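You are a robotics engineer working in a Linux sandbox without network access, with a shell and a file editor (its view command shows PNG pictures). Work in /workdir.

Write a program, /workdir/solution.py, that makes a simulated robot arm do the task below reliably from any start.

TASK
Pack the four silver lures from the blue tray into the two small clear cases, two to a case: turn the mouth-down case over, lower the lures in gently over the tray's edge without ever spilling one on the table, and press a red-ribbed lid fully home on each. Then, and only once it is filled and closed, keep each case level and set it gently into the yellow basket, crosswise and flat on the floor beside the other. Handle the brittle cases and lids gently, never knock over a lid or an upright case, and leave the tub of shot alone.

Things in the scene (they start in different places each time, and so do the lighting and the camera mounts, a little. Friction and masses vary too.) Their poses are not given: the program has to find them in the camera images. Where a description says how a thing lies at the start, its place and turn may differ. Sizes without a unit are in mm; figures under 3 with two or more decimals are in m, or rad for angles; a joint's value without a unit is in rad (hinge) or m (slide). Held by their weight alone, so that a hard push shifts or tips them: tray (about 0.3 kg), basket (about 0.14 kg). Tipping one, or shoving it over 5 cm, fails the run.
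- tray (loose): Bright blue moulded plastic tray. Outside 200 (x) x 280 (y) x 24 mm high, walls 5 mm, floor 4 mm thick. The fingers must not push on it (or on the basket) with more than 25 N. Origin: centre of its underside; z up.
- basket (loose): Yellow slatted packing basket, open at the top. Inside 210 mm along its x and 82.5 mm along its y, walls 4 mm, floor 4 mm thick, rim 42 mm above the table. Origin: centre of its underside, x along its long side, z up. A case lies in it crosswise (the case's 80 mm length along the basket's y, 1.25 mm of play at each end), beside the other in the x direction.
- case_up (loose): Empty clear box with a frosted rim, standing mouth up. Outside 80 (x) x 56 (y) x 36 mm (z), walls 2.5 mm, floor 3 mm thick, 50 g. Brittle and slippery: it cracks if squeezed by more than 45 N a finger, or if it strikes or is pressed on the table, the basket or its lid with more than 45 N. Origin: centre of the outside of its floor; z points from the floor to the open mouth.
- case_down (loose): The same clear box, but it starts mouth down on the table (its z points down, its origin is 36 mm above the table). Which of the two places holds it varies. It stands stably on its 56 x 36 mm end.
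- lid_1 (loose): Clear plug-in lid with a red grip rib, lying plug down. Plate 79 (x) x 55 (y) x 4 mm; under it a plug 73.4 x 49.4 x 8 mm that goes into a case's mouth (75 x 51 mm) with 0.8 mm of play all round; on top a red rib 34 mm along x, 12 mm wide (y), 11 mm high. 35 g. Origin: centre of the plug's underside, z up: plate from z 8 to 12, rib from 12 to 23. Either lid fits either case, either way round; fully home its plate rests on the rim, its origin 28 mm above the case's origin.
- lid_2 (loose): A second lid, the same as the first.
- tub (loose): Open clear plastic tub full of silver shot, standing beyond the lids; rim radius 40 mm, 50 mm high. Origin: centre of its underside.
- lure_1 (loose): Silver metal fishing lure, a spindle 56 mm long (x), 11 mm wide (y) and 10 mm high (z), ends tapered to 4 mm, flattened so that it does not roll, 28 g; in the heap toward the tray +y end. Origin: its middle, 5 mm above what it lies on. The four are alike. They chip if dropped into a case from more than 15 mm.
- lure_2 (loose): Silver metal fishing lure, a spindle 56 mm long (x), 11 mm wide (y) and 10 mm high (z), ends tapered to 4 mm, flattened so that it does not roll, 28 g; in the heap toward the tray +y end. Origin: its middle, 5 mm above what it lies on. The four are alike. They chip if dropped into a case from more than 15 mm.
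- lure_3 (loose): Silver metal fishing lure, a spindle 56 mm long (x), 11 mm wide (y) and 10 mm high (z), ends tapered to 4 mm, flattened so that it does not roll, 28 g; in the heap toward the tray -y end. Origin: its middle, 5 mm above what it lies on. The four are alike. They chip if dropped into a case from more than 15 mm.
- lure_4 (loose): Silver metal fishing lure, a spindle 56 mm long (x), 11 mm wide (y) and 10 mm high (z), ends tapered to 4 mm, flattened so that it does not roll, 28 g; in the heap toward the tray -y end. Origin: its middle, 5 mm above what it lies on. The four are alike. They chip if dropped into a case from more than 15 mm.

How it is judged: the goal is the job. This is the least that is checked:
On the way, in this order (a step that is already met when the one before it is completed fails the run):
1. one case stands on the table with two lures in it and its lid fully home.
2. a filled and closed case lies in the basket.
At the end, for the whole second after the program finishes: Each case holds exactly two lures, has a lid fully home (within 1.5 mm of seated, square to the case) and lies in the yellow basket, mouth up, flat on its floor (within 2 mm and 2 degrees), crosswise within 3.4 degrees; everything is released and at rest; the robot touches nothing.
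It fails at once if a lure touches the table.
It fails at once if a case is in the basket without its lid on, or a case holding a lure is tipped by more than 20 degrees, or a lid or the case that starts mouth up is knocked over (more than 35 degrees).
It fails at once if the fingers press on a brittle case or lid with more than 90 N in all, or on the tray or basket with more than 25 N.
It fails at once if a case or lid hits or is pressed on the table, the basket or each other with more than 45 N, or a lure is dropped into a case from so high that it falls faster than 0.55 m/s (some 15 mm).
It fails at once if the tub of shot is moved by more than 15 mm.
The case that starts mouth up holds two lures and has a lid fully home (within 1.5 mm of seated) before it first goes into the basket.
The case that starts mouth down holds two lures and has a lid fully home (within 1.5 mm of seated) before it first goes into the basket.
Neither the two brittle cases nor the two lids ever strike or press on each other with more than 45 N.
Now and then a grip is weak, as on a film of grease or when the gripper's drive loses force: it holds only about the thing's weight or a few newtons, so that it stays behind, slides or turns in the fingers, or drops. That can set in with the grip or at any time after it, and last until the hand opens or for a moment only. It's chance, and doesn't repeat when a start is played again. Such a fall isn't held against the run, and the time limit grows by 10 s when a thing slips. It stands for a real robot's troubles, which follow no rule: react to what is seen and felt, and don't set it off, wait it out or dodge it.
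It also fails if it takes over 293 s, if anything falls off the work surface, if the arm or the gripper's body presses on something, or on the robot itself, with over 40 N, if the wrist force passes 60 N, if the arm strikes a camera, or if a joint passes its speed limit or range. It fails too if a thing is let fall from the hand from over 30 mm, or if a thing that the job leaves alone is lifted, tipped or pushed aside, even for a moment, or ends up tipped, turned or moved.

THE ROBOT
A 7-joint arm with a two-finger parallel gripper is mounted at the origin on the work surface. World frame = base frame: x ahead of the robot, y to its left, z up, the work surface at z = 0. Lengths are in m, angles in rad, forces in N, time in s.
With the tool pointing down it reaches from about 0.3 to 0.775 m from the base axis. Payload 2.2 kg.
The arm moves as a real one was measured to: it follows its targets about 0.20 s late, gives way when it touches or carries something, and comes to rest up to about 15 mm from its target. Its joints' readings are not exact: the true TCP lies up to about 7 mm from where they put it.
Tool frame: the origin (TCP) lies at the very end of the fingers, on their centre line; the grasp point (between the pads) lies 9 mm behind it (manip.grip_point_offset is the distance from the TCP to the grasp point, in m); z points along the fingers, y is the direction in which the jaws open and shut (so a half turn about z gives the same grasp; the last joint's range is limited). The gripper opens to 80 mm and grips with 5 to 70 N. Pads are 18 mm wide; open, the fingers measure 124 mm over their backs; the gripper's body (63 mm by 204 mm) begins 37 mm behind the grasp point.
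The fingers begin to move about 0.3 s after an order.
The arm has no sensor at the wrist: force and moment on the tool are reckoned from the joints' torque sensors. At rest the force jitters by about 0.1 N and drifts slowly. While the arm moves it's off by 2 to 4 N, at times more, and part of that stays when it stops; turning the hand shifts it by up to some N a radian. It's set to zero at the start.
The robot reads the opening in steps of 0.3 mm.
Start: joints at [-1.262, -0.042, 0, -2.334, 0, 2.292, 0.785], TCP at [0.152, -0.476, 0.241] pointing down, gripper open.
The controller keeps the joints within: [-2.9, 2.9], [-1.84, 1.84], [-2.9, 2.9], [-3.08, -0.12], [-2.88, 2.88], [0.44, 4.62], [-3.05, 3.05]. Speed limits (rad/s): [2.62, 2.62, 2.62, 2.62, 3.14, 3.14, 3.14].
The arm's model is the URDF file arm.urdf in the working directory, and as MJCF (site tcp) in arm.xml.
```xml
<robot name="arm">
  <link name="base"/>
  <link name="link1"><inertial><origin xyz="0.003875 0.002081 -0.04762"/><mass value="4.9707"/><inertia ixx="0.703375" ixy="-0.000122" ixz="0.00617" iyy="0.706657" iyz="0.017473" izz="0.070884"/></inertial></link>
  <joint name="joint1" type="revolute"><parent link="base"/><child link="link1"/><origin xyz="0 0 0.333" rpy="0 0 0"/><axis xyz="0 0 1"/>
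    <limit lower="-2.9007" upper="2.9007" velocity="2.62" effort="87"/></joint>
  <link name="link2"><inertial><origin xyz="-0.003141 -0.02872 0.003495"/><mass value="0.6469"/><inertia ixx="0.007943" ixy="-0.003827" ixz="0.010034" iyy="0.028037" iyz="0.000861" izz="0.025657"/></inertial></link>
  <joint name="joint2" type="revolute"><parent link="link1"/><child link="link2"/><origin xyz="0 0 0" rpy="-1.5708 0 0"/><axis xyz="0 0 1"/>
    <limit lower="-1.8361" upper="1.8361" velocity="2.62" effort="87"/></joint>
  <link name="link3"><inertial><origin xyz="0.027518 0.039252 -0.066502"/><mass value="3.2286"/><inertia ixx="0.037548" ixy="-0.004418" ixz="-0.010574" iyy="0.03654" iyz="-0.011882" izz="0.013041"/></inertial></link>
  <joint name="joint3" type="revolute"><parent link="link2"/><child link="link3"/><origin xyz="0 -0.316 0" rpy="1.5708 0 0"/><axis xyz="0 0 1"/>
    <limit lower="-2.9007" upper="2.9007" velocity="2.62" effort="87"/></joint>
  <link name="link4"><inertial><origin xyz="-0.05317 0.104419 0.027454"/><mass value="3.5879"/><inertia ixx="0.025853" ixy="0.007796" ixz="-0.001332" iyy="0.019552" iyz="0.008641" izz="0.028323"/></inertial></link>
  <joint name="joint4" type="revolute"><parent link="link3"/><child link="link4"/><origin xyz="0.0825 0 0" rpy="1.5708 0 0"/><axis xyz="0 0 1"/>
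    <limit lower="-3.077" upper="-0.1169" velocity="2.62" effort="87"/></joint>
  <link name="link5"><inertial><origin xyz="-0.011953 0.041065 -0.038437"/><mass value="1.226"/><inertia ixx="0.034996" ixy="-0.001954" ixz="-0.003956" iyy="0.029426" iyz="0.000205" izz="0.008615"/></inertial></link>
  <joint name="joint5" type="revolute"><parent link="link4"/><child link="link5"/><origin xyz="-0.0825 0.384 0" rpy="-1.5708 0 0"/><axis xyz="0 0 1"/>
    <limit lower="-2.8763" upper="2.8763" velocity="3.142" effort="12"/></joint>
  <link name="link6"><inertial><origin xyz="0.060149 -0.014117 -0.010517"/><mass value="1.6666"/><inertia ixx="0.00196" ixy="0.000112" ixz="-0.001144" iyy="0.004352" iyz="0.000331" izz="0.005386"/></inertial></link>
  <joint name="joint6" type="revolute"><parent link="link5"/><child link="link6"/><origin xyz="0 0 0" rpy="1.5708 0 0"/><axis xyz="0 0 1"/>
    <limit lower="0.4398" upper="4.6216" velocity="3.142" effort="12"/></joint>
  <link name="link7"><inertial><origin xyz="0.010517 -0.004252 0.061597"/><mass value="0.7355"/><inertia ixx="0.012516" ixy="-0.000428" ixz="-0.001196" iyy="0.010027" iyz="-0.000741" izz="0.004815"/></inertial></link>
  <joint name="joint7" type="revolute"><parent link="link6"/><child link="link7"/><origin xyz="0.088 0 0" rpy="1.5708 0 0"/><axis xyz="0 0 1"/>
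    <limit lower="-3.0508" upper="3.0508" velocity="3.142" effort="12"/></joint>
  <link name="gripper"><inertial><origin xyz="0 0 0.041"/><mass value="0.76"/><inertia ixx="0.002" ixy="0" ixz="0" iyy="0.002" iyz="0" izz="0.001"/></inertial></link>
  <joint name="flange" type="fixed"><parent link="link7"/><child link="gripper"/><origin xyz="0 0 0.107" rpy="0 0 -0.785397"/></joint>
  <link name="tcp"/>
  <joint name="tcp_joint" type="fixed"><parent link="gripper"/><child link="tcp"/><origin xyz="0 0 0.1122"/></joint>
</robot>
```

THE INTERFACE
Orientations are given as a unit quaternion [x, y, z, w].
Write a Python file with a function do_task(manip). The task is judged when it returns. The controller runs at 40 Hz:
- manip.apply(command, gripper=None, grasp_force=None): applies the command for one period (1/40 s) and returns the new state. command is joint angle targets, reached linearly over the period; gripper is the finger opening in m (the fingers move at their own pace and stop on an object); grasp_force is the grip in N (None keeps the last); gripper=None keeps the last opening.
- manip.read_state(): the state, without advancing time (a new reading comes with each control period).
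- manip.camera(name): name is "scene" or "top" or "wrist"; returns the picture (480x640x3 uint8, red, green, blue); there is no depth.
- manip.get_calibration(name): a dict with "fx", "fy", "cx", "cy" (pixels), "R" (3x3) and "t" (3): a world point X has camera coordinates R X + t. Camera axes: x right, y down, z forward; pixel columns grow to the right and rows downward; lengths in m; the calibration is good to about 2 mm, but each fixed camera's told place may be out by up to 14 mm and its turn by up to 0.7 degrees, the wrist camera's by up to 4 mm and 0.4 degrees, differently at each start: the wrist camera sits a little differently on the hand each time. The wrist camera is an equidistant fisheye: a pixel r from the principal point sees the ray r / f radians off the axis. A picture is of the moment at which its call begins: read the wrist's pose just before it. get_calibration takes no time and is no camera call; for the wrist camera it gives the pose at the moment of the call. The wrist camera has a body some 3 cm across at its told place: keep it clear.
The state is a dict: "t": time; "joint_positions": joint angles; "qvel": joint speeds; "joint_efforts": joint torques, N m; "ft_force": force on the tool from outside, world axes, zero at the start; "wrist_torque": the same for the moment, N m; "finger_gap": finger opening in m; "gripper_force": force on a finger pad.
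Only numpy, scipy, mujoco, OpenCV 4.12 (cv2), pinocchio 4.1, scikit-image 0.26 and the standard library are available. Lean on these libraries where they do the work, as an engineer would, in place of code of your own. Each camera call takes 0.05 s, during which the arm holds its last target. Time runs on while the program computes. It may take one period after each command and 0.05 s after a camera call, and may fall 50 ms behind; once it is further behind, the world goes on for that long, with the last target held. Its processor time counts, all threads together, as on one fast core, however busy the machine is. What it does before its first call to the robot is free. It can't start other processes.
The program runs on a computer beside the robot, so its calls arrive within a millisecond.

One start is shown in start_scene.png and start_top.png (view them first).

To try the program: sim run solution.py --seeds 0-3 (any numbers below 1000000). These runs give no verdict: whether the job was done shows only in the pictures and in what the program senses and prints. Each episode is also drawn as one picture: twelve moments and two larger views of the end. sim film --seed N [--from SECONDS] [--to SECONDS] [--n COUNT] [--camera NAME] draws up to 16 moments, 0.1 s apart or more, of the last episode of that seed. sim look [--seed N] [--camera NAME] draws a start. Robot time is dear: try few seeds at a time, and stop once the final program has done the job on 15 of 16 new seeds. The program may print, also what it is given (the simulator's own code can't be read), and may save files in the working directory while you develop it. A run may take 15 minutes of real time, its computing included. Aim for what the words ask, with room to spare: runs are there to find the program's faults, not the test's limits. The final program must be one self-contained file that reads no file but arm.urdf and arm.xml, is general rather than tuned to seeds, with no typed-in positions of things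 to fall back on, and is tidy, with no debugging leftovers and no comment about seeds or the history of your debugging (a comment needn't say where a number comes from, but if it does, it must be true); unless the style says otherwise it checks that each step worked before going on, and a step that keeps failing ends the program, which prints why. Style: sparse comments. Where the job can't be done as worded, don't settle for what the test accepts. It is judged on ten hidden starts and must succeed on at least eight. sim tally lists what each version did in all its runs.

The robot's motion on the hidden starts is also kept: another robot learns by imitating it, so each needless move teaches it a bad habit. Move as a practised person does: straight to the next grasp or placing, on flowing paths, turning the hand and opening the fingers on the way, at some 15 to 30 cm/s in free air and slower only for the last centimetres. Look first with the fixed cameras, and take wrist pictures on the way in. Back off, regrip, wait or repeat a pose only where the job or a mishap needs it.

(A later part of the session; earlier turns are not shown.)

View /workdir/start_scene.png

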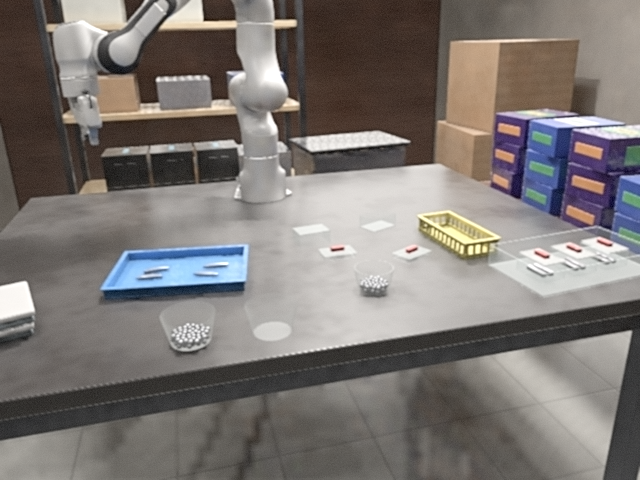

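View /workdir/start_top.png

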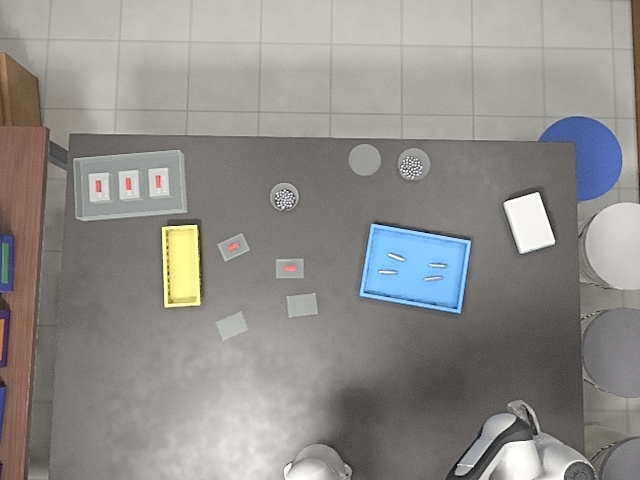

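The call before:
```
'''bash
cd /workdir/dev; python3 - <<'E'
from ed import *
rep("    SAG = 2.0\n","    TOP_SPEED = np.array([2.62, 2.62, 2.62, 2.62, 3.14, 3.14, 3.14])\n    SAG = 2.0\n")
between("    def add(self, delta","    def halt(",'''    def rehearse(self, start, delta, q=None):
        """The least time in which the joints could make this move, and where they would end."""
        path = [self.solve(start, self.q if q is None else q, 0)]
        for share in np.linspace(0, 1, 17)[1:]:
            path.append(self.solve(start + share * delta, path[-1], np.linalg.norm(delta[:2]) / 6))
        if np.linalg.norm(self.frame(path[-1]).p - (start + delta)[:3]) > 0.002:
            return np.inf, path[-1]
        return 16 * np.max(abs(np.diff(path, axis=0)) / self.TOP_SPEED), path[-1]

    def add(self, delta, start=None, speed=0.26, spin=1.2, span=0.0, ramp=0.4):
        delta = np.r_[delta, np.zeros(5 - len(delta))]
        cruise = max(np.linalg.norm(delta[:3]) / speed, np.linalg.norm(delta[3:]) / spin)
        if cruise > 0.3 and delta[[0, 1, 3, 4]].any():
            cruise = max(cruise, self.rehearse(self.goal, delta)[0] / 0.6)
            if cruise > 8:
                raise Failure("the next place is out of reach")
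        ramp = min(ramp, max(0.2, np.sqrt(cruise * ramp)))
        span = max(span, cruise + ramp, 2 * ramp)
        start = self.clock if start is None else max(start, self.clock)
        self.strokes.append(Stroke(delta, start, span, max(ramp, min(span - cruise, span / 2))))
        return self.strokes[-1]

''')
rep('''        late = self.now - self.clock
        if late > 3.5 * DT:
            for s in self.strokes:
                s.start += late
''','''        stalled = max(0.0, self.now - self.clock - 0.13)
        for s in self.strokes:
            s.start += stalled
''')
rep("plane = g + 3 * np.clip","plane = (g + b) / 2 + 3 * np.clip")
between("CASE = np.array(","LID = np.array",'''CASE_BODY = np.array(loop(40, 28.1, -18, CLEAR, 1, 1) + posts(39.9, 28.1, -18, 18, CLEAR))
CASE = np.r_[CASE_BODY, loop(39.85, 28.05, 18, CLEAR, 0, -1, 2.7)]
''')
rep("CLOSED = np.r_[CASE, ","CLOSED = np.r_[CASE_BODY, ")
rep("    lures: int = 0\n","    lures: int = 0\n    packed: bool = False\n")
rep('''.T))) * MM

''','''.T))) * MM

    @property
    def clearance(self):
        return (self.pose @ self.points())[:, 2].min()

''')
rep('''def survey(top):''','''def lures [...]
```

```text
seed 1: stopped at 170.15 s: the program stopped with an error, or used up its computing time (170.15 s, 2.5 s of it while the program computed)
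  peaks (forces smoothed over 0.04 s; joint_speed as a share of its limit): {'wrist_N': 9.76, 'joint_speed': 0.75}
  printed:
    0.3 plan 15.0 3144.8 [ 533.   265.7   13.8 1512.  -610.9] [414.  202.6  40. ]
    2.3 spot lid 0.66 d [  9.9 -24.    2.1] [0.  0.  1.5] p [544.8 128.    2.1]
    2.4 spot case 0.80 d [ 14.4 -24.7   2.3] [-0.   0.  -0.8] p [437.9  41.8  20.3]
    3.7 spot case 0.98 d [ 12.2 -25.6   0.3] [-0.   0.  -0.4] p [546.2 257.   18.3]
    5.7 hold case 0.83 d [ 0.  -0.  -0.1] [-0.   0.  -0.1] p [16.3 -0.2  6.2]
    6.8 set -0.1
    7.2 plan 15.0 1601.0 [ 424.9  194.1   13.8 1710.6  610.9] [427.3 177.3  40. ]
    8.9 spot case 0.90 d [2.3 2.9 1.3] [ 0.  -0.  -0.2] p [429.6 180.3  19.4]
    11.2 set 0.4
    11.6 plan 15.0 1052.6 [ 425.7  198.4   13.8 1712.2  610.9] [428.1 181.6  40. ]
    11.7 spot case 0.77 d [ 0.1 -0.2  0. ] [-0.  -0.  -0.1] p [428.2 181.4  18. ]
    13.8 set 0.3
    14.2 plan 15.0 1046.3 [ 426.6  198.5   13.8 1715.   610.9] [429.  181.7  40. ]
    14.2 spot case 0.77 d [-0.  -0.3  0. ] [-0.  -0.  -0.1] p [429.  181.4  18. ]
    16.4 set 0.3
    16.8 plan 15.0 1042.3 [ 427.5  198.5   13.8 1715.3  610.9] [429.9 181.7  40. ]
    16.8 spot case 0.78 d [-0.  -0.3  0. ] [-0.  -0.  -0.1] p [429.9 181.4  18.1]
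    17.9 hold case 0.82 d [ 0.  -0.1 -0.4] [-0.  -0.  -0.2] p [-16.7  -0.1   5.2]
    19.0 set 0.3
    19.3 plan 15.0 1038.5 [ 428.4  198.6   13.8 1715.1  610.9] [430.8 181.8  40. ]
    19.4 spot case 0.77 d [-0.  -0.3  0. ] [-0.  -0.  -0.1] p [430.8 181.5  18. ]
    21.5 set 0.3
    21.9 plan 15.0 1034.5 [ 429.3  198.7   13.8 1715.4  610.9] [431.7 181.9  40. ]
    22.0 spot case 0.78 d [-0.  -0.3  0. ] [-0.  -0.  -0.1] p [431.7 181.6  18.1]
    24.1 set 0.3
    24.5 plan 15.0 1030.6 [ 430.2  198.8   13.8 1715.2  610.9] [432.6 182.1  40. ]
    24.5 spot case 0.78 d [-0.  -0.3  0. ] [-0.   0.  -0.2] p [432.6 181.8  18.1]
    26.7 set 0.3
    27.1 plan 15.0 1026.6 [ 431.1  198.9   13.8 1715.3  610.9] [433.5 182.1  40. ]
    27.1 spot case 0.78 d [-0.  -0.3  0. ] [-0.  -0.  -0.1] p [433.5 181.8  18.1]
    28.2 hold case 0.83 d [-0.  -0.1 -0.5] [-0.  -0.  -0.2] p [-16.8  -0.1   5.3]
    29.3 set 0.3
    29.6 plan 15.0 1022.8 [ 432.   199.    13.8 1715.1  610.9] [434.4 182.2  40. ]
    29.7 spot case 0.77 d [-0.1 -0.3  0. ] [-0.  -0.  -0.2] p [434.3 182.   18. ]
    31.8 set 0.3
    32.2 plan 15.0 1019.0 [ 432.8  199.1   13.8 1716.   610.9] [435.3 182.4  40. ]
    32.3 spot case 0.78 d [-0.1 -0.3  0. ] [-0.  -0.  -0.1] p [435.2 182.1  18.1]
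    33.4 hold case 0.84 d [-0.1 -0.1 -0.4] [-0.  -0.  -0.2] p [-16.9  -0.1   5.4]
    34.4 set 0.3
    34.8 plan 15.0 1015.2 [ 433.7  199.3   13.8 1715.2  610.9] [436.1 182.5  40. ]
    34.8 spot case 0.78 d [ 0.  -0.2  0. ] [-0.  -0.  -0.1] p [436.1 182.2  18.1]
    37.0 set 0.3
    37.3 plan 15.0 1011.0 [ 434.6  199.4   13.8 1715.3  610.9] [437.1 182.6  40. ]
    37.4 spot case 0.78 d [-0.  -0.3  0. ] [-0.   0.  -0.1] p [437.1 182.4  18.1]
    39.5 set 0.3
    39.9 plan 15.0 1007.4 [ 435.5  199.5   13.8 1715.4  610.9] [438.  182.8  40. ]
    40.0 spot case 0.79 d [-0.1 -0.3  0. ] [-0.  -0.  -0.1] p [437.9 182.5  18.1]
    42.1 set 0.3
    42.5 plan 15.0 1003.7 [ 436.4  199.6   13.8 1715.4  610.9] [438.9 182.8  40. ]
    42.5 spot case 0.75 d [-0.1 -0.2  0. ] [-0.   0.  -0.1] p [438.8 182.6  18.1]
    43.6 hold case 0.83 d [-0.1 -0.1 -0.4] [-0.  -0.  -0.2] p [-17.   -0.1   5.4]
    44.7 set 0.3
    45.1 plan 15.0 1000.0 [ 437.3  199.8   13.8 1715.3  610.9] [439.7 183.   40. ]
    45.1 spot case 0.76 d [ 0.  -0.5  0. ] [-0.  -0.  -0.1] p [439.7 182.5  18.1]
    46.2 hold case 0.83 d [ 0.2 -0.1 -0.6] [-0.  -0.1 -0.1] p [-16.6  -0.1   5.2]
    47.3 set 0.3
    47.6 plan 15.0 997.0 [ 438.2  199.7   13.8 1715.   610.9] [440.6 182.9  40. ]
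    47.7 spot case 0.77 d [-0.  -0.3  0. ] [-0.  -0.  -0.2] p [440.6 182.6  18. ]
    49.8 set 0.3
    50.2 plan 15.0 993.0 [ 439.1  199.8   13.8 1715.6  610.9] [441.5 183.   40. ]
    50.3 spot case 0.76 d [-0.  -0.2  0. ] [-0.  -0.  -0.1] p [441.5 182.8  18.1]
    51.4 hold case 0.82 d [-0.1 -0.1 -0.4] [-0.  -0.  -0.2] p [-16.9  -0.1   5.4]
    52.4 set 0.3
    52.8 plan 15.0 989.3 [ 440.   200.    13.8 1715.1  610.9] [442.4 183.2  40. ]
    52.8 spot case 0.78 d [-0.  -0.2  0. ] [-0.  -0.  -0.1] p [442.4 183.   18. ]
    53.9 hold case 0.84 d [-0.1 -0.  -0.4] [-0.  -0.1 -0.2] p [-17.   -0.    5.3]
    55.0 set 0.3
    55.4 plan 15.0 1008.3 [ 440.9  200.1   13.8 1715.5  610.9] [443.3 163.4  40. ]
    55.4 spot case 0.77 d [-0.  -0.3  0. ] [-0.   0.  -0.1] p [443.3 183.   18.1]
    56.6 hold case 0.75 d [ 0.  -0.1 -0.5] [-0.  -0.1 -0.1] p [-16.8  -0.1   5.3]
    57.7 set 0.3
    58.0 plan 15.0 1003.6 [ 441.9  180.3   13.8 1714.6  610.9] [444.3 163.5  40. ]
    58.1 spot case 0.78 d [-0.  -0.2  0. ] [-0. -0. -0.] p [444.3 163.3  18. ]
    60.2 set 0.3
    60.6 plan 15.0 999.5 [ 442.8  180.4   13.8 1715.9  610.9] [445.2 163.7  40. ]
    60.7 spot case 0.76 d [-0.1 -0.1  0. ] [-0.   0.  -0.2] p [445.1 163.5  18.1]
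    62.8 set 0.3
    63.2 plan 15.0 1034.8 [ 443.6  180.7   13.8 1716.   610.9] [426.1 163.9  40. ]
    63.2 spot case 0.77 d [-0.1 -0.1  0. ] [-0.   0.  -0.1] p [446.  163.8  18.1]
    64.4 hold case 0.73 d [-0.1 -0.1 -0.3] [-0.  -0.  -0.1] p [-17.   -0.1   5.4]
    64.5 slid case 0.74 d [-0.1 -0.1 -0.4] [-0.  -0.  -0.1] p [-17.   -0.1   5.3]
    65.5 set 0.3
    65.9 plan 15.0 1086.4 [ 424.6  181.    13.8 1714.8  610.9] [427.1 164.3  40. ]
    65.9 spot case 0.79 d [ 0.  -0.4  0. ] [-0. -0.  0.] p [427.1 163.8  18. ]
    67.0 hold case 0.81 d [-0.1 -0.  -0.5] [-0.  -0.2 -0.2] p [-16.9  -0.    5.2]
    68.0 set 0.4
    68.4 plan 15.0 1081.8 [ 425.6  180.9   13.8 1716.   610.9] [428.  164.2  40. ]
    68.5 spot case 0.80 d [-0.2 -0.   0. ] [-0.   0.  -0.3] p [427.9 164.1  18.1]
    69.6 hold case 0.81 d [-0.4  0.  -0.3] [-0.  -0.2 -0.3] p [-17.3   0.    5.6]
    70.6 set 0.4
    71.0 plan 15.0 1077.9 [ 426.4  181.2   13.8 1716.9  610.9] [428.8 164.4  40. ]
    71.0 spot case 0.80 d [-0.2  0.   0. ] [-0.   0.  -0.2] p [428.6 164.4  18.1]
    72.1 hold case 0.80 d [-0.3 -0.  -0.3] [-0.  -0.1 -0.2] p [-17.   -0.    5.7]
    73.1 set 0.4
    73.5 plan 15.0 1073.8 [ 427.2  181.5   13.8 1715.2  610.9] [429.6 164.7  40. ]
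    73.6 spot case 0.77 d [-0.1 -0.1  0. ] [-0.  0. -0.] p [429.5 164.6  18.1]
    74.7 hold case 0.80 d [-0.2 -0.1 -0.4] [-0.  -0.1 -0.2] p [-17.   -0.1   5.6]
    75.7 set 0.4
    76.1 plan 15.0 1069.6 [ 428.   181.7   13.8 1715.   610.9] [430.5 164.9  40. ]
    76.1 spot case 0.80 d [-0.  -0.3  0. ] [-0. -0. -0.] p [430.4 164.6  18. ]
    77.2 hold case 0.28 d [ 0.1  0.6 -0. ] [-0.  -0.3 -0.6] p [-16.6   0.6   5.8]
    77.3 slid case 0.82 d [ 2.7 -0.2  2.2] [ 0.1  4.7 -0. ] p [-14.   -0.2   8. ]
    77.5 hold case 0.76 d [1.  0.1 0.8] [ 0.   0.5 -0.3] p [-13.   -0.1   8.8]
    78.5 set 0.5
    78.9 plan 15.0 1091.5 [ 428.7  181.8   13.8 1718.5  610.9] [431.2 165.   40. ]
    79.0 spot case 0.82 d [ 0.3 -0.4  0.4] [-0.1  0.4 -0.3] p [431.5 164.6  18.5]
    80.1 hold case 0.83 d [ 0.3 -0.2 -0.1] [0.  0.  0.2] p [-15.8  -0.2   5.7]
    81.1 set 0.4
    81.5 plan 15.0 1064.1 [ 430.   181.9   13.8 1711.9  610.9] [432.4 165.1  40. ]
    81.5 spot case 0.77 d [ 0.1 -0.2  0. ] [-0. -0.  0.] p [432.5 164.9  18.1]
    82.6 hold case 0.82 d [-0.1 -0.1 -0.3] [-0.   0.1 -0.1] p [-16.6  -0.1   5.8]
    83.7 set 0.3
    84.0 plan 15.0 1056.7 [ 431.1  182.1   13.8 1714.8  610.9] [433.5 165.3  40. ]
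    84.1 spot case 0.79 d [-0.  -0.3  0. ] [-0.  -0.  -0.1] p [433.5 165.   18. ]
    85.2 hold case 0.77 d [-0.1 -0.1 -0.4] [-0.  -0.  -0.1] p [-16.8  -0.1   5.3]
    86.2 set 0.4
    86.6 plan 15.0 1052.2 [ 432.1  182.1   13.8 1714.8  610.9] [434.5 165.4  40. ]
    86.6 spot case 0.79 d [-0.  -0.2  0. ] [-0.  -0.  -0.1] p [434.5 165.2  18. ]
    87.7 hold case 0.84 d [-0.3  0.  -0.4] [-0.  -0.2 -0.3] p [-17.1   0.    5.4]
    88.8 set 0.3
    89.1 plan 15.0 1047.9 [ 433.   182.3   13.8 1716.3  610.9] [435.4 165.5  40. ]
    89.2 spot case 0.79 d [-0.1 -0.2  0. ] [-0.   0.  -0.1] p [435.4 165.2  18.1]
    90.3 hold case 0.81 d [-0.1 -0.  -0.5] [ 0.  -0.2 -0.3] p [-16.9  -0.    5.3]
    91.3 set 0.4
    91.7 plan 15.0 1043.9 [ 433.8  182.3   13.8 1716.2  610.9] [436.3 165.5  40. ]
    91.7 spot case 0.81 d [-0.1 -0.1  0. ] [-0.   0.  -0.2] p [436.2 165.5  18.1]
    92.8 hold case 0.83 d [-0.3 -0.  -0.4] [-0.  -0.2 -0.2] p [-17.1  -0.    5.5]
    93.9 set 0.4
    94.2 plan 15.0 1040.2 [ 434.7  182.5   13.8 1715.5  610.9] [437.1 165.7  40. ]
    94.3 spot case 0.77 d [-0.1 -0.   0. ] [-0.   0.  -0.1] p [437.  165.7  18.1]
    95.4 hold case 0.82 d [-0.3 -0.  -0.3] [-0.  -0.2 -0.2] p [-17.1  -0.    5.6]
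    96.4 set 0.4
    96.8 plan 15.0 1036.1 [ 435.5  182.8   13.8 1716.   610.9] [438. 166.  40.]
    96.8 spot case 0.78 d [-0.1 -0.1  0. ] [-0.   0.  -0.1] p [437.9 165.9  18.1]
    97.9 hold case Traceback (most recent call last):
      File "/workdir/dev/run.py", line 25, in do_task
        print('offsets',np.degrees(G['j'].arm.offset).round(2).tolist()); m.save('run')
                                                                          ~~~~~~^^^^^^^
      File "/workdir/dev/rec.py", line 14, in save
        pickle.dump(dict(log=s.log,pics=s.pics,notes=s.notes),open(f,'wb')); print('saved',f)
        ~~~~~~~~~~~^^^^^^^^^^^^^^^^^^^^^^^^^^^^^^^^^^^^^^^^^^^^^^^^^^^^^^^^
    OSError: [Errno 27] File too large
    0.82 d [-0.3 -0.  -0.3] [-0.  -0.2 -0.3] p [-17.1  -0.    5.6]
    99.0 set 0.4
    99.3 plan 15.0 1032.3 [ 436.3  183.    13.8 1716.   610.9] [438.8 166.3  40. ]
    99.4 spot case 0.78 d [-0.1 -0.3  0. ] [-0.   0.  -0.1] p [438.7 166.   18.1]
    100.5 hold case 0.80 d [-0.1 -0.1 -0.4] [-0.  -0.1 -0.2] p [-16.9  -0.1   5.4]
    101.5 set 0.4
    101.9 plan 15.0 1028.6 [ 437.2  183.1   13.8 1715.3  610.9] [439.6 166.3  40. ]
    101.9 spot case 0.76 d [-0.1 -0.1  0. ] [-0.  -0.  -0.2] p [439.5 166.3  18.1]
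    103.0 hold case 0.83 d [-0.3  0.  -0.3] [-0.  -0.1 -0.3] p [-17.3   0.    5.5]
    104.1 set 0.4
    104.4 plan 15.0 1024.8 [ 438.   183.3   13.8 1716.2  610.9] [440.5 166.6  40. ]
    104.5 spot case 0.79 d [-0.1 -0.1  0. ] [-0.   0.  -0.1] p [440.4 166.5  18.1]
    105.6 hold case 0.38 d [-0.1  0.8 -0.1] [-0.  -0.2 -1.1] p [-16.9   0.8   5.7]
    105.6 slid case 0.82 d [ 2.1 -0.2  1.4] [0.1 4.1 0. ] p [-14.7  -0.2   7.1]
    105.9 hold case 0.18 d [ 0.9 -0.1 -0.2] [-0.  -0.   0.1] p [-13.7  -0.3   7. ]
    106.0 slid case 0.79 d [6.4 0.1 4. ] [ 0.2 11.2 -0.3] p [-8.2 -0.1 11.2]
    107.7 hold case 0.62 d [0.5 0.1 0.3] [ 0.   0.6 -0.2] p [-7.8  0.  11.5]
    107.8 slid case 0.68 d [0.3 0.2 0.4] [ 0.   1.3 -0.3] p [-7.9  0.1 11.6]
    108.8 set -0.7
    109.2 plan 15.0 944.7 [ 440.9  171.3   57.  1732.4 -959.9] [441.6 167.1  18. ]
    109.3 spot case 0.42 d [ 0.4  0.3 -0. ] [-0.   0.  -0.5] p [442.  167.5  40. ]
    109.3 s: the case is not where it was
    111.7 recover case 0.79 d [ 1.1  1.9 -0.4] [-177.7  -26.7    0.6] p [442.7 169.   39.6]
    111.7 plan 15.0 1683.5 [ 443.4  165.6   55.8 1712.8  785.4] [382.9 188.8  18. ]
    112.6 spot case 0.79 d [0.5 0.5 0.3] [0. 0. 0.] p [443.4 169.3  40.3]
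    114.1 hold case 0.87 d [ 0.6 -0.1  0.2] [0. 0. 0.] p [14.6 -0.1  9.5]
    115.9 hold case 0.72 d [-0.3  0.   0.2] [0. 0. 0.] p [14.3 -0.1  9.7]
    115.9 slid case 0.82 d [-1.4  2.3  6.5] [ 0.  -0.3  0.3] p [13.2  2.2 16. ]
    117.0 set -1.6
    119.6 spot tray 0.34 d [14.3  1.6 -0.6] [-0.  -0.   0.3] p [ 519.9 -312.6   -0.6]
    119.7 streaks []
    119.7 lure []
    119.6 s: the lure is not where it was
    120.8 streaks [(0.31, array([ 419., -292.,    6.])), (0.75, array([ 548., -281.,    6.])), (0.7, array([ 502., -275.,    6.])), (0.29, array([ 420., -267.,    6.])), (0.3, array([ 554., -210.,    6.])), (0.35, array([ 430., -209.,    6.])), (0.31, array([ 534., -209.,    6.])), (0.3, array([ 517., -208.,    6.])), (0.31, array([ 502., -207.,    6.])), (0.28, array([ 469., -203.,    6.]))]
    121.1 spot tray 0.52 d [13.8  0.9 -0.6] [-0.  -0.   0.4] p [ 519.4 -313.3   -0.6]
    121.1 lure []
    121.0 s: the lure is not where it was
    122.1 streaks [(0.74, array([ 549., -282.,    6.])), (0.25, array([ 634., -279.,    6.])), (0.67, array([ 503., -276.,    6.])), (0.41, array([ 636., -225.,    6.])), (0.37, array([ 619., -214.,    6.])), (0.32, array([ 555., -211.,    6.])), (0.34, array([ 430., -210.,    6.])), (0.32, array([ 546., -210.,    6.])), (0.32, array([ 516., -209.,    6.])), (0.29, array([ 570., -209.,    6.])), (0.35, array([ 440., -207.,    6.])), (0.31, array([ 499., -207.,    6.])), (0.3, array([ 473., -203.,    6.])), (0.34, array([ 449., -201.,    6.]))]
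    122.5 spot tray 0.52 d [14.3  7.7 -0.7] [-0.   0.   0.5] p [ 519.9 -306.5   -0.7]
    122.5 lure [array([-0. , -0.1,  0. ])]
    125.6 spot case 0.95 d [ 0.9  0.9 -0.8] [ 0.   0.  -0.3] p [385.4 190.4  17.2]
    126.8 in -0.0 10.8
    129.7 spot tray 0.47 d [14.4 -4.7 -0.1] [-0.   0.   0.4] p [ 519.9 -318.9   -0.1]
    129.7 lure [array([1. , 0.5, 0. ])]
    132.9 spot case 0.93 d [ 0.  -0.2 -0.6] [-0.  0.  0.] p [385.7 190.5  17.4]
    134.1 in 0.6 10.8
    137.2 lure []
    137.2 s: the lure is not where it was
    138.3 streaks [(0.31, array([ 410., -432.,    6.])), (0.29, array([ 411., -410.,    6.])), (0.72, array([ 538., -410.,    6.])), (0.63, array([ 497., -402.,    6.])), (0.29, array([ 412., -378.,    6.])), (0.29, array([ 413., -368.,    6.])), (0.27, array([ 415., -332.,    6.])), (0.26, array([ 418., -298.,    6.])), (0.25, array([ 419., -274.,    6.]))]
    138.8 lure []
    138.7 s: the lure is not where it was
    139.8 streaks [(0.26, array([ 625., -420.,    6.])), (0.73, array([ 538., -411.,    6.])), (0.6, array([ 497., -402.,    6.])), (0.26, array([ 627., -400.,    6.])), (0.26, array([ 623., -329.,    6.])), (0.27, array([ 632., -315.,    6.])), (0.27, array([ 624., -312.,    6.])), (0.27, array([ 633., -278.,    6.])), (0.26, array([ 430., -267.,    6.]))]
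    140.3 spot tray 0.83 d [-0.2 -1.9 -0.2] [-0.  0.  0.] p [ 519.7 -309.8   -0.2]
    140.3 lure [array([-0.2,  0.1,  0. ])]
    143.3 spot case 0.95 d [-0.6  3.  -0.3] [0.  0.  0.1] p [435.1  46.2  17.7]
    144.5 in 0.0 10.8
    147.3 lure [array([0.6, 0.2, 0. ])]
    150.3 spot case 0.97 d [ 0.1 -0.1 -0.4] [-0.  0. -0.] p [435.3  46.3  17.6]
    151.6 in 0.1 10.8
    153.0 spot lid 1.00 d [0.1 4.9 0.3] [-0.  -0.   0.3] p [547.6 132.5   0.3]
    154.4 hold lid 0.84 d [ 0.3 -0.1 -0.1] [-0.  0. -0.] p [ 0.2 -0.1 13.7]
    154.9 hold lid 0.80 d [ 0.1  0.  -0.1] [-0.   0.1 -0.1] p [ 0.2 -0.1 13.6]
    154.9 spot case 0.92 d [ 0.1  0.3 -0. ] [-0.  0.  0.] p [435.5  46.7  18. ]
    156.2 lid 0.0 [-1.  -0.  -2.2]
    158.6 spot lid 0.78 d [ -2.1 -23.1   1.3] [-0.   0.   0.3] p [709.  111.4   1.3]
    161.3 spot case 0.94 d [-0.1  0.4 -0. ] [-0.   0.  -0.2] p [385.7 191.1  18. ]
    162.3 lid 7.5 [-0.6 -0.2 -2.2]
    162.3 s: the lid did not go home
< truncated lines 214-910 >
...  44.   40. ]
    160.8 spot case 0.82 d [ 0.2 -0.  -0. ] [ 0.  -0.  -0.1] p [584.   43.9  18. ]
    161.9 hold case 0.83 d [-0.  -0.2  0.4] [-0.   0.1  0. ] p [18.3 -0.2  4.5]
    162.9 set -0.5
    163.3 plan 12.3 785.5 [ 592.1   27.5   13.2 1996.  -471.2] [584.7  43.9  40. ]
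    163.4 spot case 0.83 d [ 0.2 -0.1 -0. ] [ 0.  -0.  -0.1] p [584.9  43.8  18. ]
    164.5 hold case 0.82 d [-0.1 -0.3  0.3] [-0.   0.1 -0. ] p [18.1 -0.3  4.2]
    165.5 set -0.4
    165.9 plan 12.3 783.5 [ 593.    27.5   13.2 1996.1 -471.2] [585.6  43.9  40. ]
    166.0 spot case 0.82 d [ 0.3 -0.1 -0. ] [ 0.  -0.  -0.1] p [585.8  43.8  18. ]
    167.1 hold case 0.82 d [-0.  -0.2  0.4] [-0.   0.1  0. ] p [18.1 -0.2  4.4]
    168.1 set -0.5
    168.5 plan 12.3 820.0 [ 594.    27.2   13.2 1995.2 -471.2] [566.6  43.6  40. ]
    168.6 spot case 0.82 d [ 0.2 -0.  -0. ] [ 0.  -0.  -0.1] p [586.8  43.6  18. ]
    169.8 hold case 0.82 d [-0.  -0.2  0.4] [ 0.   0.1 -0. ] p [18.2 -0.2  4.4]
    170.8 set -0.4
    171.2 plan 12.3 830.1 [ 575.1   27.    13.2 1995.2 -471.2] [567.6  43.5  40. ]
    171.3 spot case 0.84 d [ 0.2  0.  -0. ] [ 0.   0.  -0.1] p [567.9  43.5  18. ]
    173.4 set -0.5
    173.8 plan 12.3 828.1 [ 576.    26.9   13.2 1995.4 -471.2] [568.6  43.3  40. ]
    173.9 spot case 0.85 d [ 0.2 -0.1 -0. ] [ 0.  -0.  -0.1] p [568.7  43.2  18. ]
    176.0 set -0.5
    176.4 plan 12.3 824.9 [ 576.8   26.8   13.2 1994.9 -471.2] [569.4  43.2  40. ]
    176.5 spot case 0.85 d [ 0.2 -0.  -0. ] [ 0.  -0.  -0.1] p [569.6  43.2  18. ]
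    178.6 set -0.4
    179.0 plan 12.3 823.3 [ 577.7   26.7   13.2 1995.3 -471.2] [570.3  43.1  40. ]
    179.1 spot case 0.84 d [ 0.2  0.  -0. ] [ 0. -0. -0.] p [570.5  43.1  18. ]
    181.2 set -0.5
    181.6 plan 12.3 821.2 [ 578.7   26.5   13.2 1995.5 -471.2] [571.3  42.9  40. ]
    181.7 spot case 0.84 d [ 0.2 -0.  -0. ] [ 0.  -0.  -0.1] p [571.4  42.9  18. ]
    183.8 set -0.5
    184.2 plan 12.3 819.0 [ 579.5   26.3   13.2 1995.2 -471.2] [572.1  42.7  40. ]
    184.3 spot case 0.84 d [ 0.2 -0.1 -0. ] [ 0. -0. -0.] p [572.3  42.7  18. ]
    185.4 hold case 0.85 d [-0.  -0.2  0.4] [-0.   0.1  0. ] p [18.2 -0.2  4.5]
    186.4 set -0.5
    186.8 plan 12.3 816.6 [ 580.5   26.1   13.2 1995.  -471.2] [573.   42.5  40. ]
    186.9 spot case 0.85 d [ 0.2 -0.  -0. ] [ 0.  -0.  -0.1] p [573.2  42.5  18. ]
    189.0 set -0.5
    189.4 plan 12.3 814.3 [ 581.3   25.9   13.2 1994.7 -471.2] [573.9  42.4  40. ]
    189.5 spot case 0.87 d [ 0.1 -0.  -0. ] [ 0.  0. -0.] p [574.1  42.3  18. ]
    191.6 set -0.5
    192.0 plan 12.3 811.9 [ 582.2   25.8   13.2 1994.5 -471.2] [574.8  42.2  40. ]
    192.1 spot case 0.85 d [ 0.1 -0.  -0. ] [ 0.   0.  -0.1] p [574.9  42.2  18. ]
    193.2 hold case 0.84 d [-0.  -0.2  0.4] [ 0.   0.1 -0. ] p [18.2 -0.2  4.4]
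    194.2 set -0.5
    194.6 plan 12.3 809.8 [ 583.    25.8   13.2 1994.6 -471.2] [575.6  42.2  40. ]
    194.7 spot case 0.86 d [ 0.1 -0.  -0. ] [ 0. -0. -0.] p [575.8  42.1  18. ]
    195.8 hold case 0.84 d [-0.1 -0.2  0.4] [-0.   0.1  0. ] p [18.2 -0.2  4.4]
    196.8 set -0.5
    197.2 plan 12.3 807.4 [ 583.9   25.5   13.2 1993.7 -471.2] [576.5  41.9  40. ]
    197.3 spot case 0.85 d [ 0.2 -0.  -0. ] [ 0.  -0.  -0.1] p [576.7  41.9  18. ]
    199.4 set -0.5
    199.8 plan 12.3 804.8 [ 584.8   25.3   13.2 1993.1 -471.2] [577.4  41.8  40. ]
    199.9 spot case 0.86 d [ 0.2 -0.  -0. ] [ 0.  0. -0.] p [577.6  41.7  18. ]
    201.0 hold case 0.84 d [-0.1 -0.2  0.3] [-0.   0.1 -0. ] p [18.2 -0.2  4.4]
    202.0 set -0.5
    202.4 plan 12.3 803.1 [ 585.6   25.2   13.2 1993.6 -471.2] [578.2  41.6  40. ]
    202.5 spot case 0.84 d [ 0.2 -0.  -0. ] [ 0.  0. -0.] p [578.4  41.6  18. ]
    203.6 hold case 0.84 d [-0.  -0.2  0.4] [-0.   0.1  0. ] p [18.3 -0.2  4.5]
    204.6 set -0.5
    205.0 plan 12.3 799.9 [ 586.5   25.    13.2 1992.1 -471.2] [579.2  41.5  40. ]
    205.1 spot case 0.84 d [ 0.2 -0.  -0. ] [ 0.   0.  -0.1] p [579.3  41.5  18. ]
    206.2 hold case 0.84 d [-0.  -0.2  0.4] [ 0.   0.1 -0. ] p [18.2 -0.2  4.4]
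    207.2 set -0.5
    207.6 plan 12.3 798.2 [ 587.4   24.9   13.2 1992.6 -471.2] [580.1  41.4  40. ]
    207.7 spot case 0.82 d [ 0.2 -0.  -0. ] [ 0. -0. -0.] p [580.2  41.3  18. ]
    208.8 hold case 0.84 d [-0.  -0.2  0.4] [-0.   0.1  0. ] p [18.2 -0.2  4.5]
    209.8 set -0.5
    210.2 plan 12.3 795.1 [ 588.3   24.8   13.2 1991.4 -471.2] [581.   41.2  40. ]
    210.3 spot case 0.84 d [ 0.1 -0.  -0. ] [ 0.   0.  -0.1] p [581.1  41.2  18. ]
    211.4 hold case 0.83 d [-0.  -0.2  0.4] [-0.   0.1 -0. ] p [18.2 -0.2  4.3]
    212.4 set -0.5
    212.8 plan 12.3 793.5 [ 589.2   24.7   13.2 1992.1 -471.2] [581.8  41.1  40. ]
    212.9 spot case 0.83 d [ 0.2  0.  -0. ] [ 0.   0.  -0.1] p [582.   41.2  18. ]
    214.0 hold case 0.84 d [-0.  -0.2  0.4] [ 0.   0.1 -0. ] p [18.2 -0.2  4.4]
    215.0 set -0.5
    215.4 plan 12.3 791.0 [ 590.1   24.5   13.2 1991.2 -471.2] [582.7  41.   40. ]
    215.5 spot case 0.82 d [ 0.2 -0.1 -0. ] [ 0. -0. -0.] p [582.9  40.9  18. ]
    216.6 hold case 0.84 d [-0.  -0.2  0.4] [0.  0.1 0. ] p [18.2 -0.2  4.5]
    217.6 set -0.5
    218.0 plan 12.3 788.5 [ 590.9   24.3   13.2 1990.6 -471.2] [583.6  40.7  40. ]
    218.1 spot case 0.84 d [ 0.2 -0.  -0. ] [ 0.  -0.  -0.1] p [583.8  40.7  18. ]
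    219.2 hold case 0.82 d [-0.  -0.3  0.3] [-0.   0.1 -0. ] p [18.1 -0.3  4.3]
    220.2 set -0.4
    220.6 plan 12.3 786.4 [ 591.9   24.    13.2 1990.8 -471.2] [584.5  40.5  40. ]
    220.7 spot case 0.84 d [ 0.2 -0.  -0. ] [ 0. -0.  0.] p [584.7  40.4  18. ]
    221.8 hold case 0.84 d [-0.  -0.2  0.3] [-0.   0.1  0. ] p [18.2 -0.2  4.4]
    222.8 set -0.5
    223.2 plan 12.3 783.6 [ 592.8   23.9   13.2 1989.7 -471.2] [585.5  40.4  40. ]
    223.3 spot case 0.83 d [ 0.2 -0.  -0. ] [ 0.  -0.  -0.1] p [585.7  40.4  18. ]
    224.4 hold case 0.85 d [-0.  -0.2  0.4] [ 0.   0.1 -0. ] p [18.1 -0.2  4.3]
    225.4 set -0.5
    225.8 plan 12.3 820.9 [ 593.8   23.7   13.2 1989.8 -471.2] [566.4  40.2  40. ]
    225.9 spot case 0.82 d [ 0.2 -0.1 -0. ] [ 0.  -0.  -0.1] p [586.6  40.1  18. ]
    227.1 hold case 0.83 d [ 0.  -0.2  0.4] [-0.   0.1  0.1] p [18.3 -0.2  4.5]
    228.1 set -0.4
    228.5 plan 12.3 830.0 [ 574.7   23.6   13.2 1988.7 -471.2] [567.4  40.   40. ]
    228.6 spot case 0.86 d [ 0.2 -0.  -0. ] [ 0.  -0.  -0.1] p [567.7  40.   18. ]
    230.7 set -0.5
    231.1 plan 12.3 828.3 [ 575.7   23.3   13.2 1989.1 -471.2] [568.4  39.8  40. ]
    231.2 spot case 0.87 d [ 0.2 -0.  -0. ] [ 0.  -0.  -0.1] p [568.6  39.8  18. ]
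    233.3 set -0.5
    233.7 plan 12.3 825.8 [ 576.6   23.1   13.2 1988.9 -471.2] [569.3  39.6  40. ]
    233.8 spot case 0.85 d [ 0.1 -0.1 -0. ] [ 0.   0.  -0.1] p [569.4  39.5  18. ]
    235.9 set -0.5
    236.3 plan 12.3 823.3 [ 577.5   23.    13.2 1988.6 -471.2] [570.2  39.4  40. ]
    236.4 spot case 0.85 d [ 0.2 -0.  -0. ] [ 0.  0. -0.] p [570.3  39.4  18. ]
    238.5 set -0.5
    238.9 plan 12.3 822.0 [ 578.3   22.8   13.2 1989.2 -471.2] [571.   39.2  40. ]
    239.0 spot case 0.85 d [ 0.3 -0.  -0. ] [ 0. -0. -0.] p [571.2  39.2  18. ]
    240.1 hold case 0.85 d [-0.  -0.2  0.4] [0.  0.1 0. ] p [18.2 -0.2  4.5]
    241.1 set -0.5
    241.5 plan 12.3 819.5 [ 579.3   22.5   13.2 1989.  -471.2] [572.  39.  40.]
    241.6 spot case 0.86 d [ 0.1 -0.  -0. ] [ 0.  0. -0.] p [572.1  39.   18. ]
    242.7 hold case 0.85 d [ 0.  -0.2  0.4] [ 0.   0.1 -0. ] p [18.2 -0.2  4.4]
    243.7 set -0.5
    244.1 plan 12.3 817.4 [ 580.2   22.3   13.2 1989.  -471.2] [572.9  38.8  40. ]
    244.2 spot case 0.85 d [ 0.1 -0.  -0. ] [ 0.  -0.  -0.1] p [573.   38.7  18. ]
    246.3 set -0.5
    246.7 plan 12.3 814.0 [ 581.    22.3   13.2 1987.6 -471.2] [573.7  38.7  40. ]
    246.8 spot case 0.85 d [ 0.1 -0.1 -0. ] [ 0.  0. -0.] p [573.9  38.7  18. ]
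    247.9 hold case 0.84 d [-0.1 -0.2  0.4] [-0.   0.1  0. ] p [18.2 -0.2  4.4]
    248.9 set -0.5
    249.3 plan 12.3 812.7 [ 581.8   22.1   13.2 1988.3 -471.2] [574.5  38.6  40. ]
    249.4 spot case 0.86 d [ 0.2  0.  -0. ] [ 0.  0. -0.] p [574.7  38.6  18. ]
    251.5 set -0.4
    251.9 plan 12.3 810.2 [ 582.8   22.1   13.2 1988.  -471.2] [575.5  38.5  40. ]
    252.0 spot case 0.87 d [ 0.2 -0.1 -0. ] [ 0.  -0.  -0.1] p [575.7  38.5  18. ]
    254.1 set -0.5
    254.5 plan 12.3 807.4 [ 583.6   21.9   13.2 1987.1 -471.2] [576.4  38.3  40. ]
    254.6 spot case 0.85 d [ 0.2 -0.  -0. ] [ 0.  -0.  -0.1] p [576.5  38.3  18. ]
    256.8 set -0.4
    257.1 plan 12.3 805.7 [ 584.6   21.8   13.2 1987.9 -471.2] [577.3  38.2  40. ]
    257.2 spot case 0.85 d [ 0.2 -0.  -0. ] [ 0.  0. -0.] p [577.5  38.2  18. ]
    259.4 set -0.5
    259.7 plan 12.3 802.5 [ 585.5   21.7   13.2 1986.3 -471.2] [578.2  38.2  40. ]
    259.8 spot case 0.85 d [ 0.2 -0.  -0. ] [ 0. -0. -0.] p [578.4  38.1  18. ]
    262.0 set -0.5
    262.3 plan 12.3 799.9 [ 586.4   21.6   13.2 1986.1 -471.2] [579.1  38.1  40. ]
    262.4 spot case 0.84 d [ 0.2 -0.  -0. ] [ 0.   0.  -0.1] p [579.3  38.   18. ]
    263.5 hold case 0.84 d [-0.  -0.2  0.3] [-0.   0.1 -0.1] p [18.2 -0.2  4.3]
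    264.6 set -0.4
    264.9 plan 12.3 798.3 [ 587.3   21.5   13.2 1987.  -471.2] [580.   37.9  40. ]
    265.0 spot case 0.84 d [ 0.2  0.  -0. ] [ 0.  -0.  -0.1] p [580.2  37.9  18. ]
    267.2 set -0.5
    267.5 plan 12.3 795.4 [ 588.2   21.4   13.2 1985.7 -471.2] [581.   37.9  40. ]
    267.6 spot case 0.85 d [ 0.2 -0.  -0. ] [ 0.  -0.  -0.1] p [581.1  37.8  18. ]
    268.7 hold case 0.85 d [-0.  -0.2  0.4] [-0.   0.1  0.1] p [18.2 -0.2  4.4]
    269.8 set -0.5
    270.1 plan 12.3 792.8 [ 589.1   21.1   13.2 1985.1 -471.2] [581.9  37.6  40. ]
    270.2 spot case 0.84 d [ 0.1 -0.  -0. ] [ 0.  -0.  -0.1] p [582.   37.6  18. ]
    271.3 hold case 0.83 d [-0.  -0.2  0.4] [-0.   0.1  0. ] p [18.2 -0.2  4.4]
    272.4 set -0.5
    272.7 plan 12.3 791.0 [ 590.    20.9   13.2 1985.6 -471.2] [582.7  37.4  40. ]
    272.8 spot case 0.85 d [ 0.2 -0.  -0. ] [ 0. -0. -0.] p [582.9  37.4  18. ]
    273.9 hold case 0.85 d [-0.1 -0.2  0.3] [-0.   0.1  0. ] p [18.2 -0.2  4.4]
    275.0 set -0.5
    275.3 plan 12.3 788.8 [ 590.8   20.7   13.2 1984.9 -471.2] [583.6  37.2  40. ]
    275.4 spot case 0.85 d [ 0.2 -0.  -0. ] [ 0. -0. -0.] p [583.7  37.2  18. ]
    276.5 hold case 0.84 d [ 0.  -0.2  0.4] [-0.   0.1  0.1] p [18.3 -0.2  4.5]
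    277.6 set -0.5
    277.9 plan 12.3 786.0 [ 591.7   20.5   13.2 1984.  -471.2] [584.5  37.   40. ]
    278.0 spot case 0.84 d [ 0.2 -0.1 -0. ] [ 0.   0.  -0.1] p [584.6  36.9  18. ]
    279.1 hold case 0.83 d [-0.  -0.2  0.4] [-0.   0.1 -0.1] p [18.2 -0.2  4.3]
    280.2 set -0.5
    280.5 plan 12.3 784.6 [ 592.6   20.3   13.2 1984.9 -471.2] [585.3  36.7  40. ]
    280.6 spot case 0.85 d [ 0.2 -0.  -0. ] [ 0.  -0.  -0.1] p [585.5  36.7  18. ]
    281.7Traceback (most recent call last):
      File "/workdir/dev/run.py", line 23, in do_task
        try: _do(m)
             ~~~^^^
      File "<string>", line 1297, in do_task
      File "<string>", line 1279, in run
      File "<string>", line 1255, in step
      File "<string>", line 1088, in quarter_turn
      File "<string>", line 799, in lower
      File "<string>", line 719, in tick
      File "/workdir/dev/run.py", line 19, in tick
        _tick(s); G['m'].log[-1].update(lag=s.lag,ref=s.reference(s.clock),pos=s.frame().p,squeeze=s.squeeze,held=bool(G['j'].held))
        ~~~~~^^^
      File "<string>", line 239, in tick
      File "/workdir/dev/rec.py", line 5, in apply
        st=s.m.apply(q,gripper=gripper,grasp_force=grasp_force); s.log.append(dict(st,cmd=np.array(q),g=gripper)); return st
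    Over: ended
    
    During handling of the above exception, another exception occurred:
    
    Traceback (most recent call last):
      File "/workdir/dev/run.py", line 25, in do_task
        print('offsets',np.degrees(G['j'].arm.offset).round(2).tolist()); m.save('run')
                                                                          ~~~~~~^^^^^^^
      File "/workdir/dev/rec.py", line 14, in save
        pickle.dump(dict(log=s.log,pics=s.pics,notes=s.notes),open(f,'wb')); print('saved',f)
        ~~~~~~~~~~~^^^^^^^^^^^^^^^^^^^^^^^^^^^^^^^^^^^^^^^^^^^^^^^^^^^^^^^^
    OSError: [Errno 27] File too large
     hold case 0.85 d [-0.  -0.2  0.4] [-0.   0.1  0. ] p [18.2 -0.2  4.5]
    282.8 set -0.5
    283.1 plan 12.3 820.7 [ 593.4   20.2   13.2 1983.  -471.2] [566.2  36.6  40. ]
    283.2 spot case 0.85 d [ 0.1 -0.  -0. ] [ 0. -0. -0.] p [586.4  36.6  18. ]
    284.4 hold case 0.85 d [-0.  -0.2  0.3] [-0.   0.1  0. ] p [18.1 -0.2  4.4]
    285.5 set -0.5
    285.8 plan 12.3 831.1 [ 574.4   20.1   13.2 1982.9 -471.2] [567.2  36.6  40. ]
    285.9 spot case 0.85 d [ 0.2 -0.  -0. ] [ 0.  -0.  -0.1] p [567.4  36.5  18. ]
    288.1 set -0.4
    288.4 plan 12.3 828.4 [ 575.3   20.    13.2 1982.8 -471.2] [568.1  36.5  40. ]
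    288.5 spot case 0.86 d [ 0.2 -0.  -0. ] [ 0.   0.  -0.1] p [568.3  36.4  18. ]
    289.6 hold case 0.85 d [-0.  -0.2  0.3] [-0.   0.1 -0. ] p [18.1 -0.2  4.3]
    290.7 set -0.4
    291.0 plan 12.3 826.6 [ 576.2   19.9   13.2 1983.3 -471.2] [569.   36.4  40. ]
    291.1 spot case 0.85 d [ 0.2 -0.  -0. ] [ 0. -0. -0.] p [569.2  36.4  18. ]
    292.2 hold case 0.85 d [-0.1 -0.2  0.3] [-0.   0.1  0. ] p [18.2 -0.2  4.4]
    293.3 set -0.5
    293.6 plan 12.3 823.9 [ 577.1   19.7   13.2 1982.8 -471.2] [569.9  36.2  40. ]
    293.7 spot case 0.85 d [ 0.2 -0.1 -0. ] [ 0.  0. -0.] p [570.   36.1  18. ]
    294.8 hold case 0.84 d [-0.  -0.2  0.3] [-0.   0.1 -0. ] p [18.1 -0.2  4.4]
    295.9 set -0.4
    296.2 plan 12.3 822.2 [ 578.    19.4   13.2 1983.1 -471.2] [570.8  35.9  40. ]
    296.3 spot case 0.85 d [ 0.1 -0.  -0. ] [ 0.  -0.  -0.1] p [570.9  35.9  18. ]
    298.5 set -0.5
    298.8 plan 12.3 819.7 [ 578.9   19.3   13.2 1982.8 -471.2] [571.7  35.8  40. ]
    298.9 spot case 0.84 d [ 0.1 -0.  -0. ] [ 0. -0. -0.] p [571.8  35.8  18. ]
    301.1 set -0.5
    301.4 plan 12.3 817.9 [ 579.7   19.1   13.2 1982.8 -471.2] [572.5  35.6  40. ]
    301.5 spot case 0.86 d [ 0.2 -0.  -0. ] [ 0.   0.  -0.1] p [572.6  35.6  18. ]
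    303.7 set -0.5
    304.0 plan 12.3 815.6 [ 580.6   18.9   13.2 1982.9 -471.2] [573.4  35.4  40. ]
    304.1 spot case 0.87 d [ 0.1 -0.  -0. ] [ 0.  -0.  -0.1] p [573.6  35.4  18. ]
    306.3 set -0.5
    306.6 plan 12.3 813.2 [ 581.5   18.7   13.2 1982.5 -471.2] [574.3  35.2  40. ]
    306.7 spot case 0.87 d [ 0.2 -0.  -0. ] [ 0.   0.  -0.1] p [574.5  35.2  18. ]
    308.9 set -0.5
    309.2 plan 12.3 811.1 [ 582.4   18.5   13.2 1982.2 -471.2] [575.2  35.   40. ]
    309.3 spot case 0.87 d [ 0.1  0.  -0. ] [ 0.  -0.  -0.1] p [575.3  35.   18. ]
    311.5 set -0.5
    311.8 plan 12.3 808.3 [ 583.1   18.3   13.2 1981.  -471.2] [576.   34.8  40. ]
    311.9 spot case 0.87 d [ 0.2 -0.1 -0. ] [ 0.   0.  -0.1] p [576.1  34.8  18. ]
    offsets [0.0, 0.27, 0.03, -0.16, 1.1, -0.7, -0.0]
seed 1 drawn, picture: /workdir/pics/film_22_1.png
seed 2 drawn, picture: /workdir/pics/film_22_2.png
seed 3 drawn, picture: /workdir/pics/film_22_3.png
3 run
```

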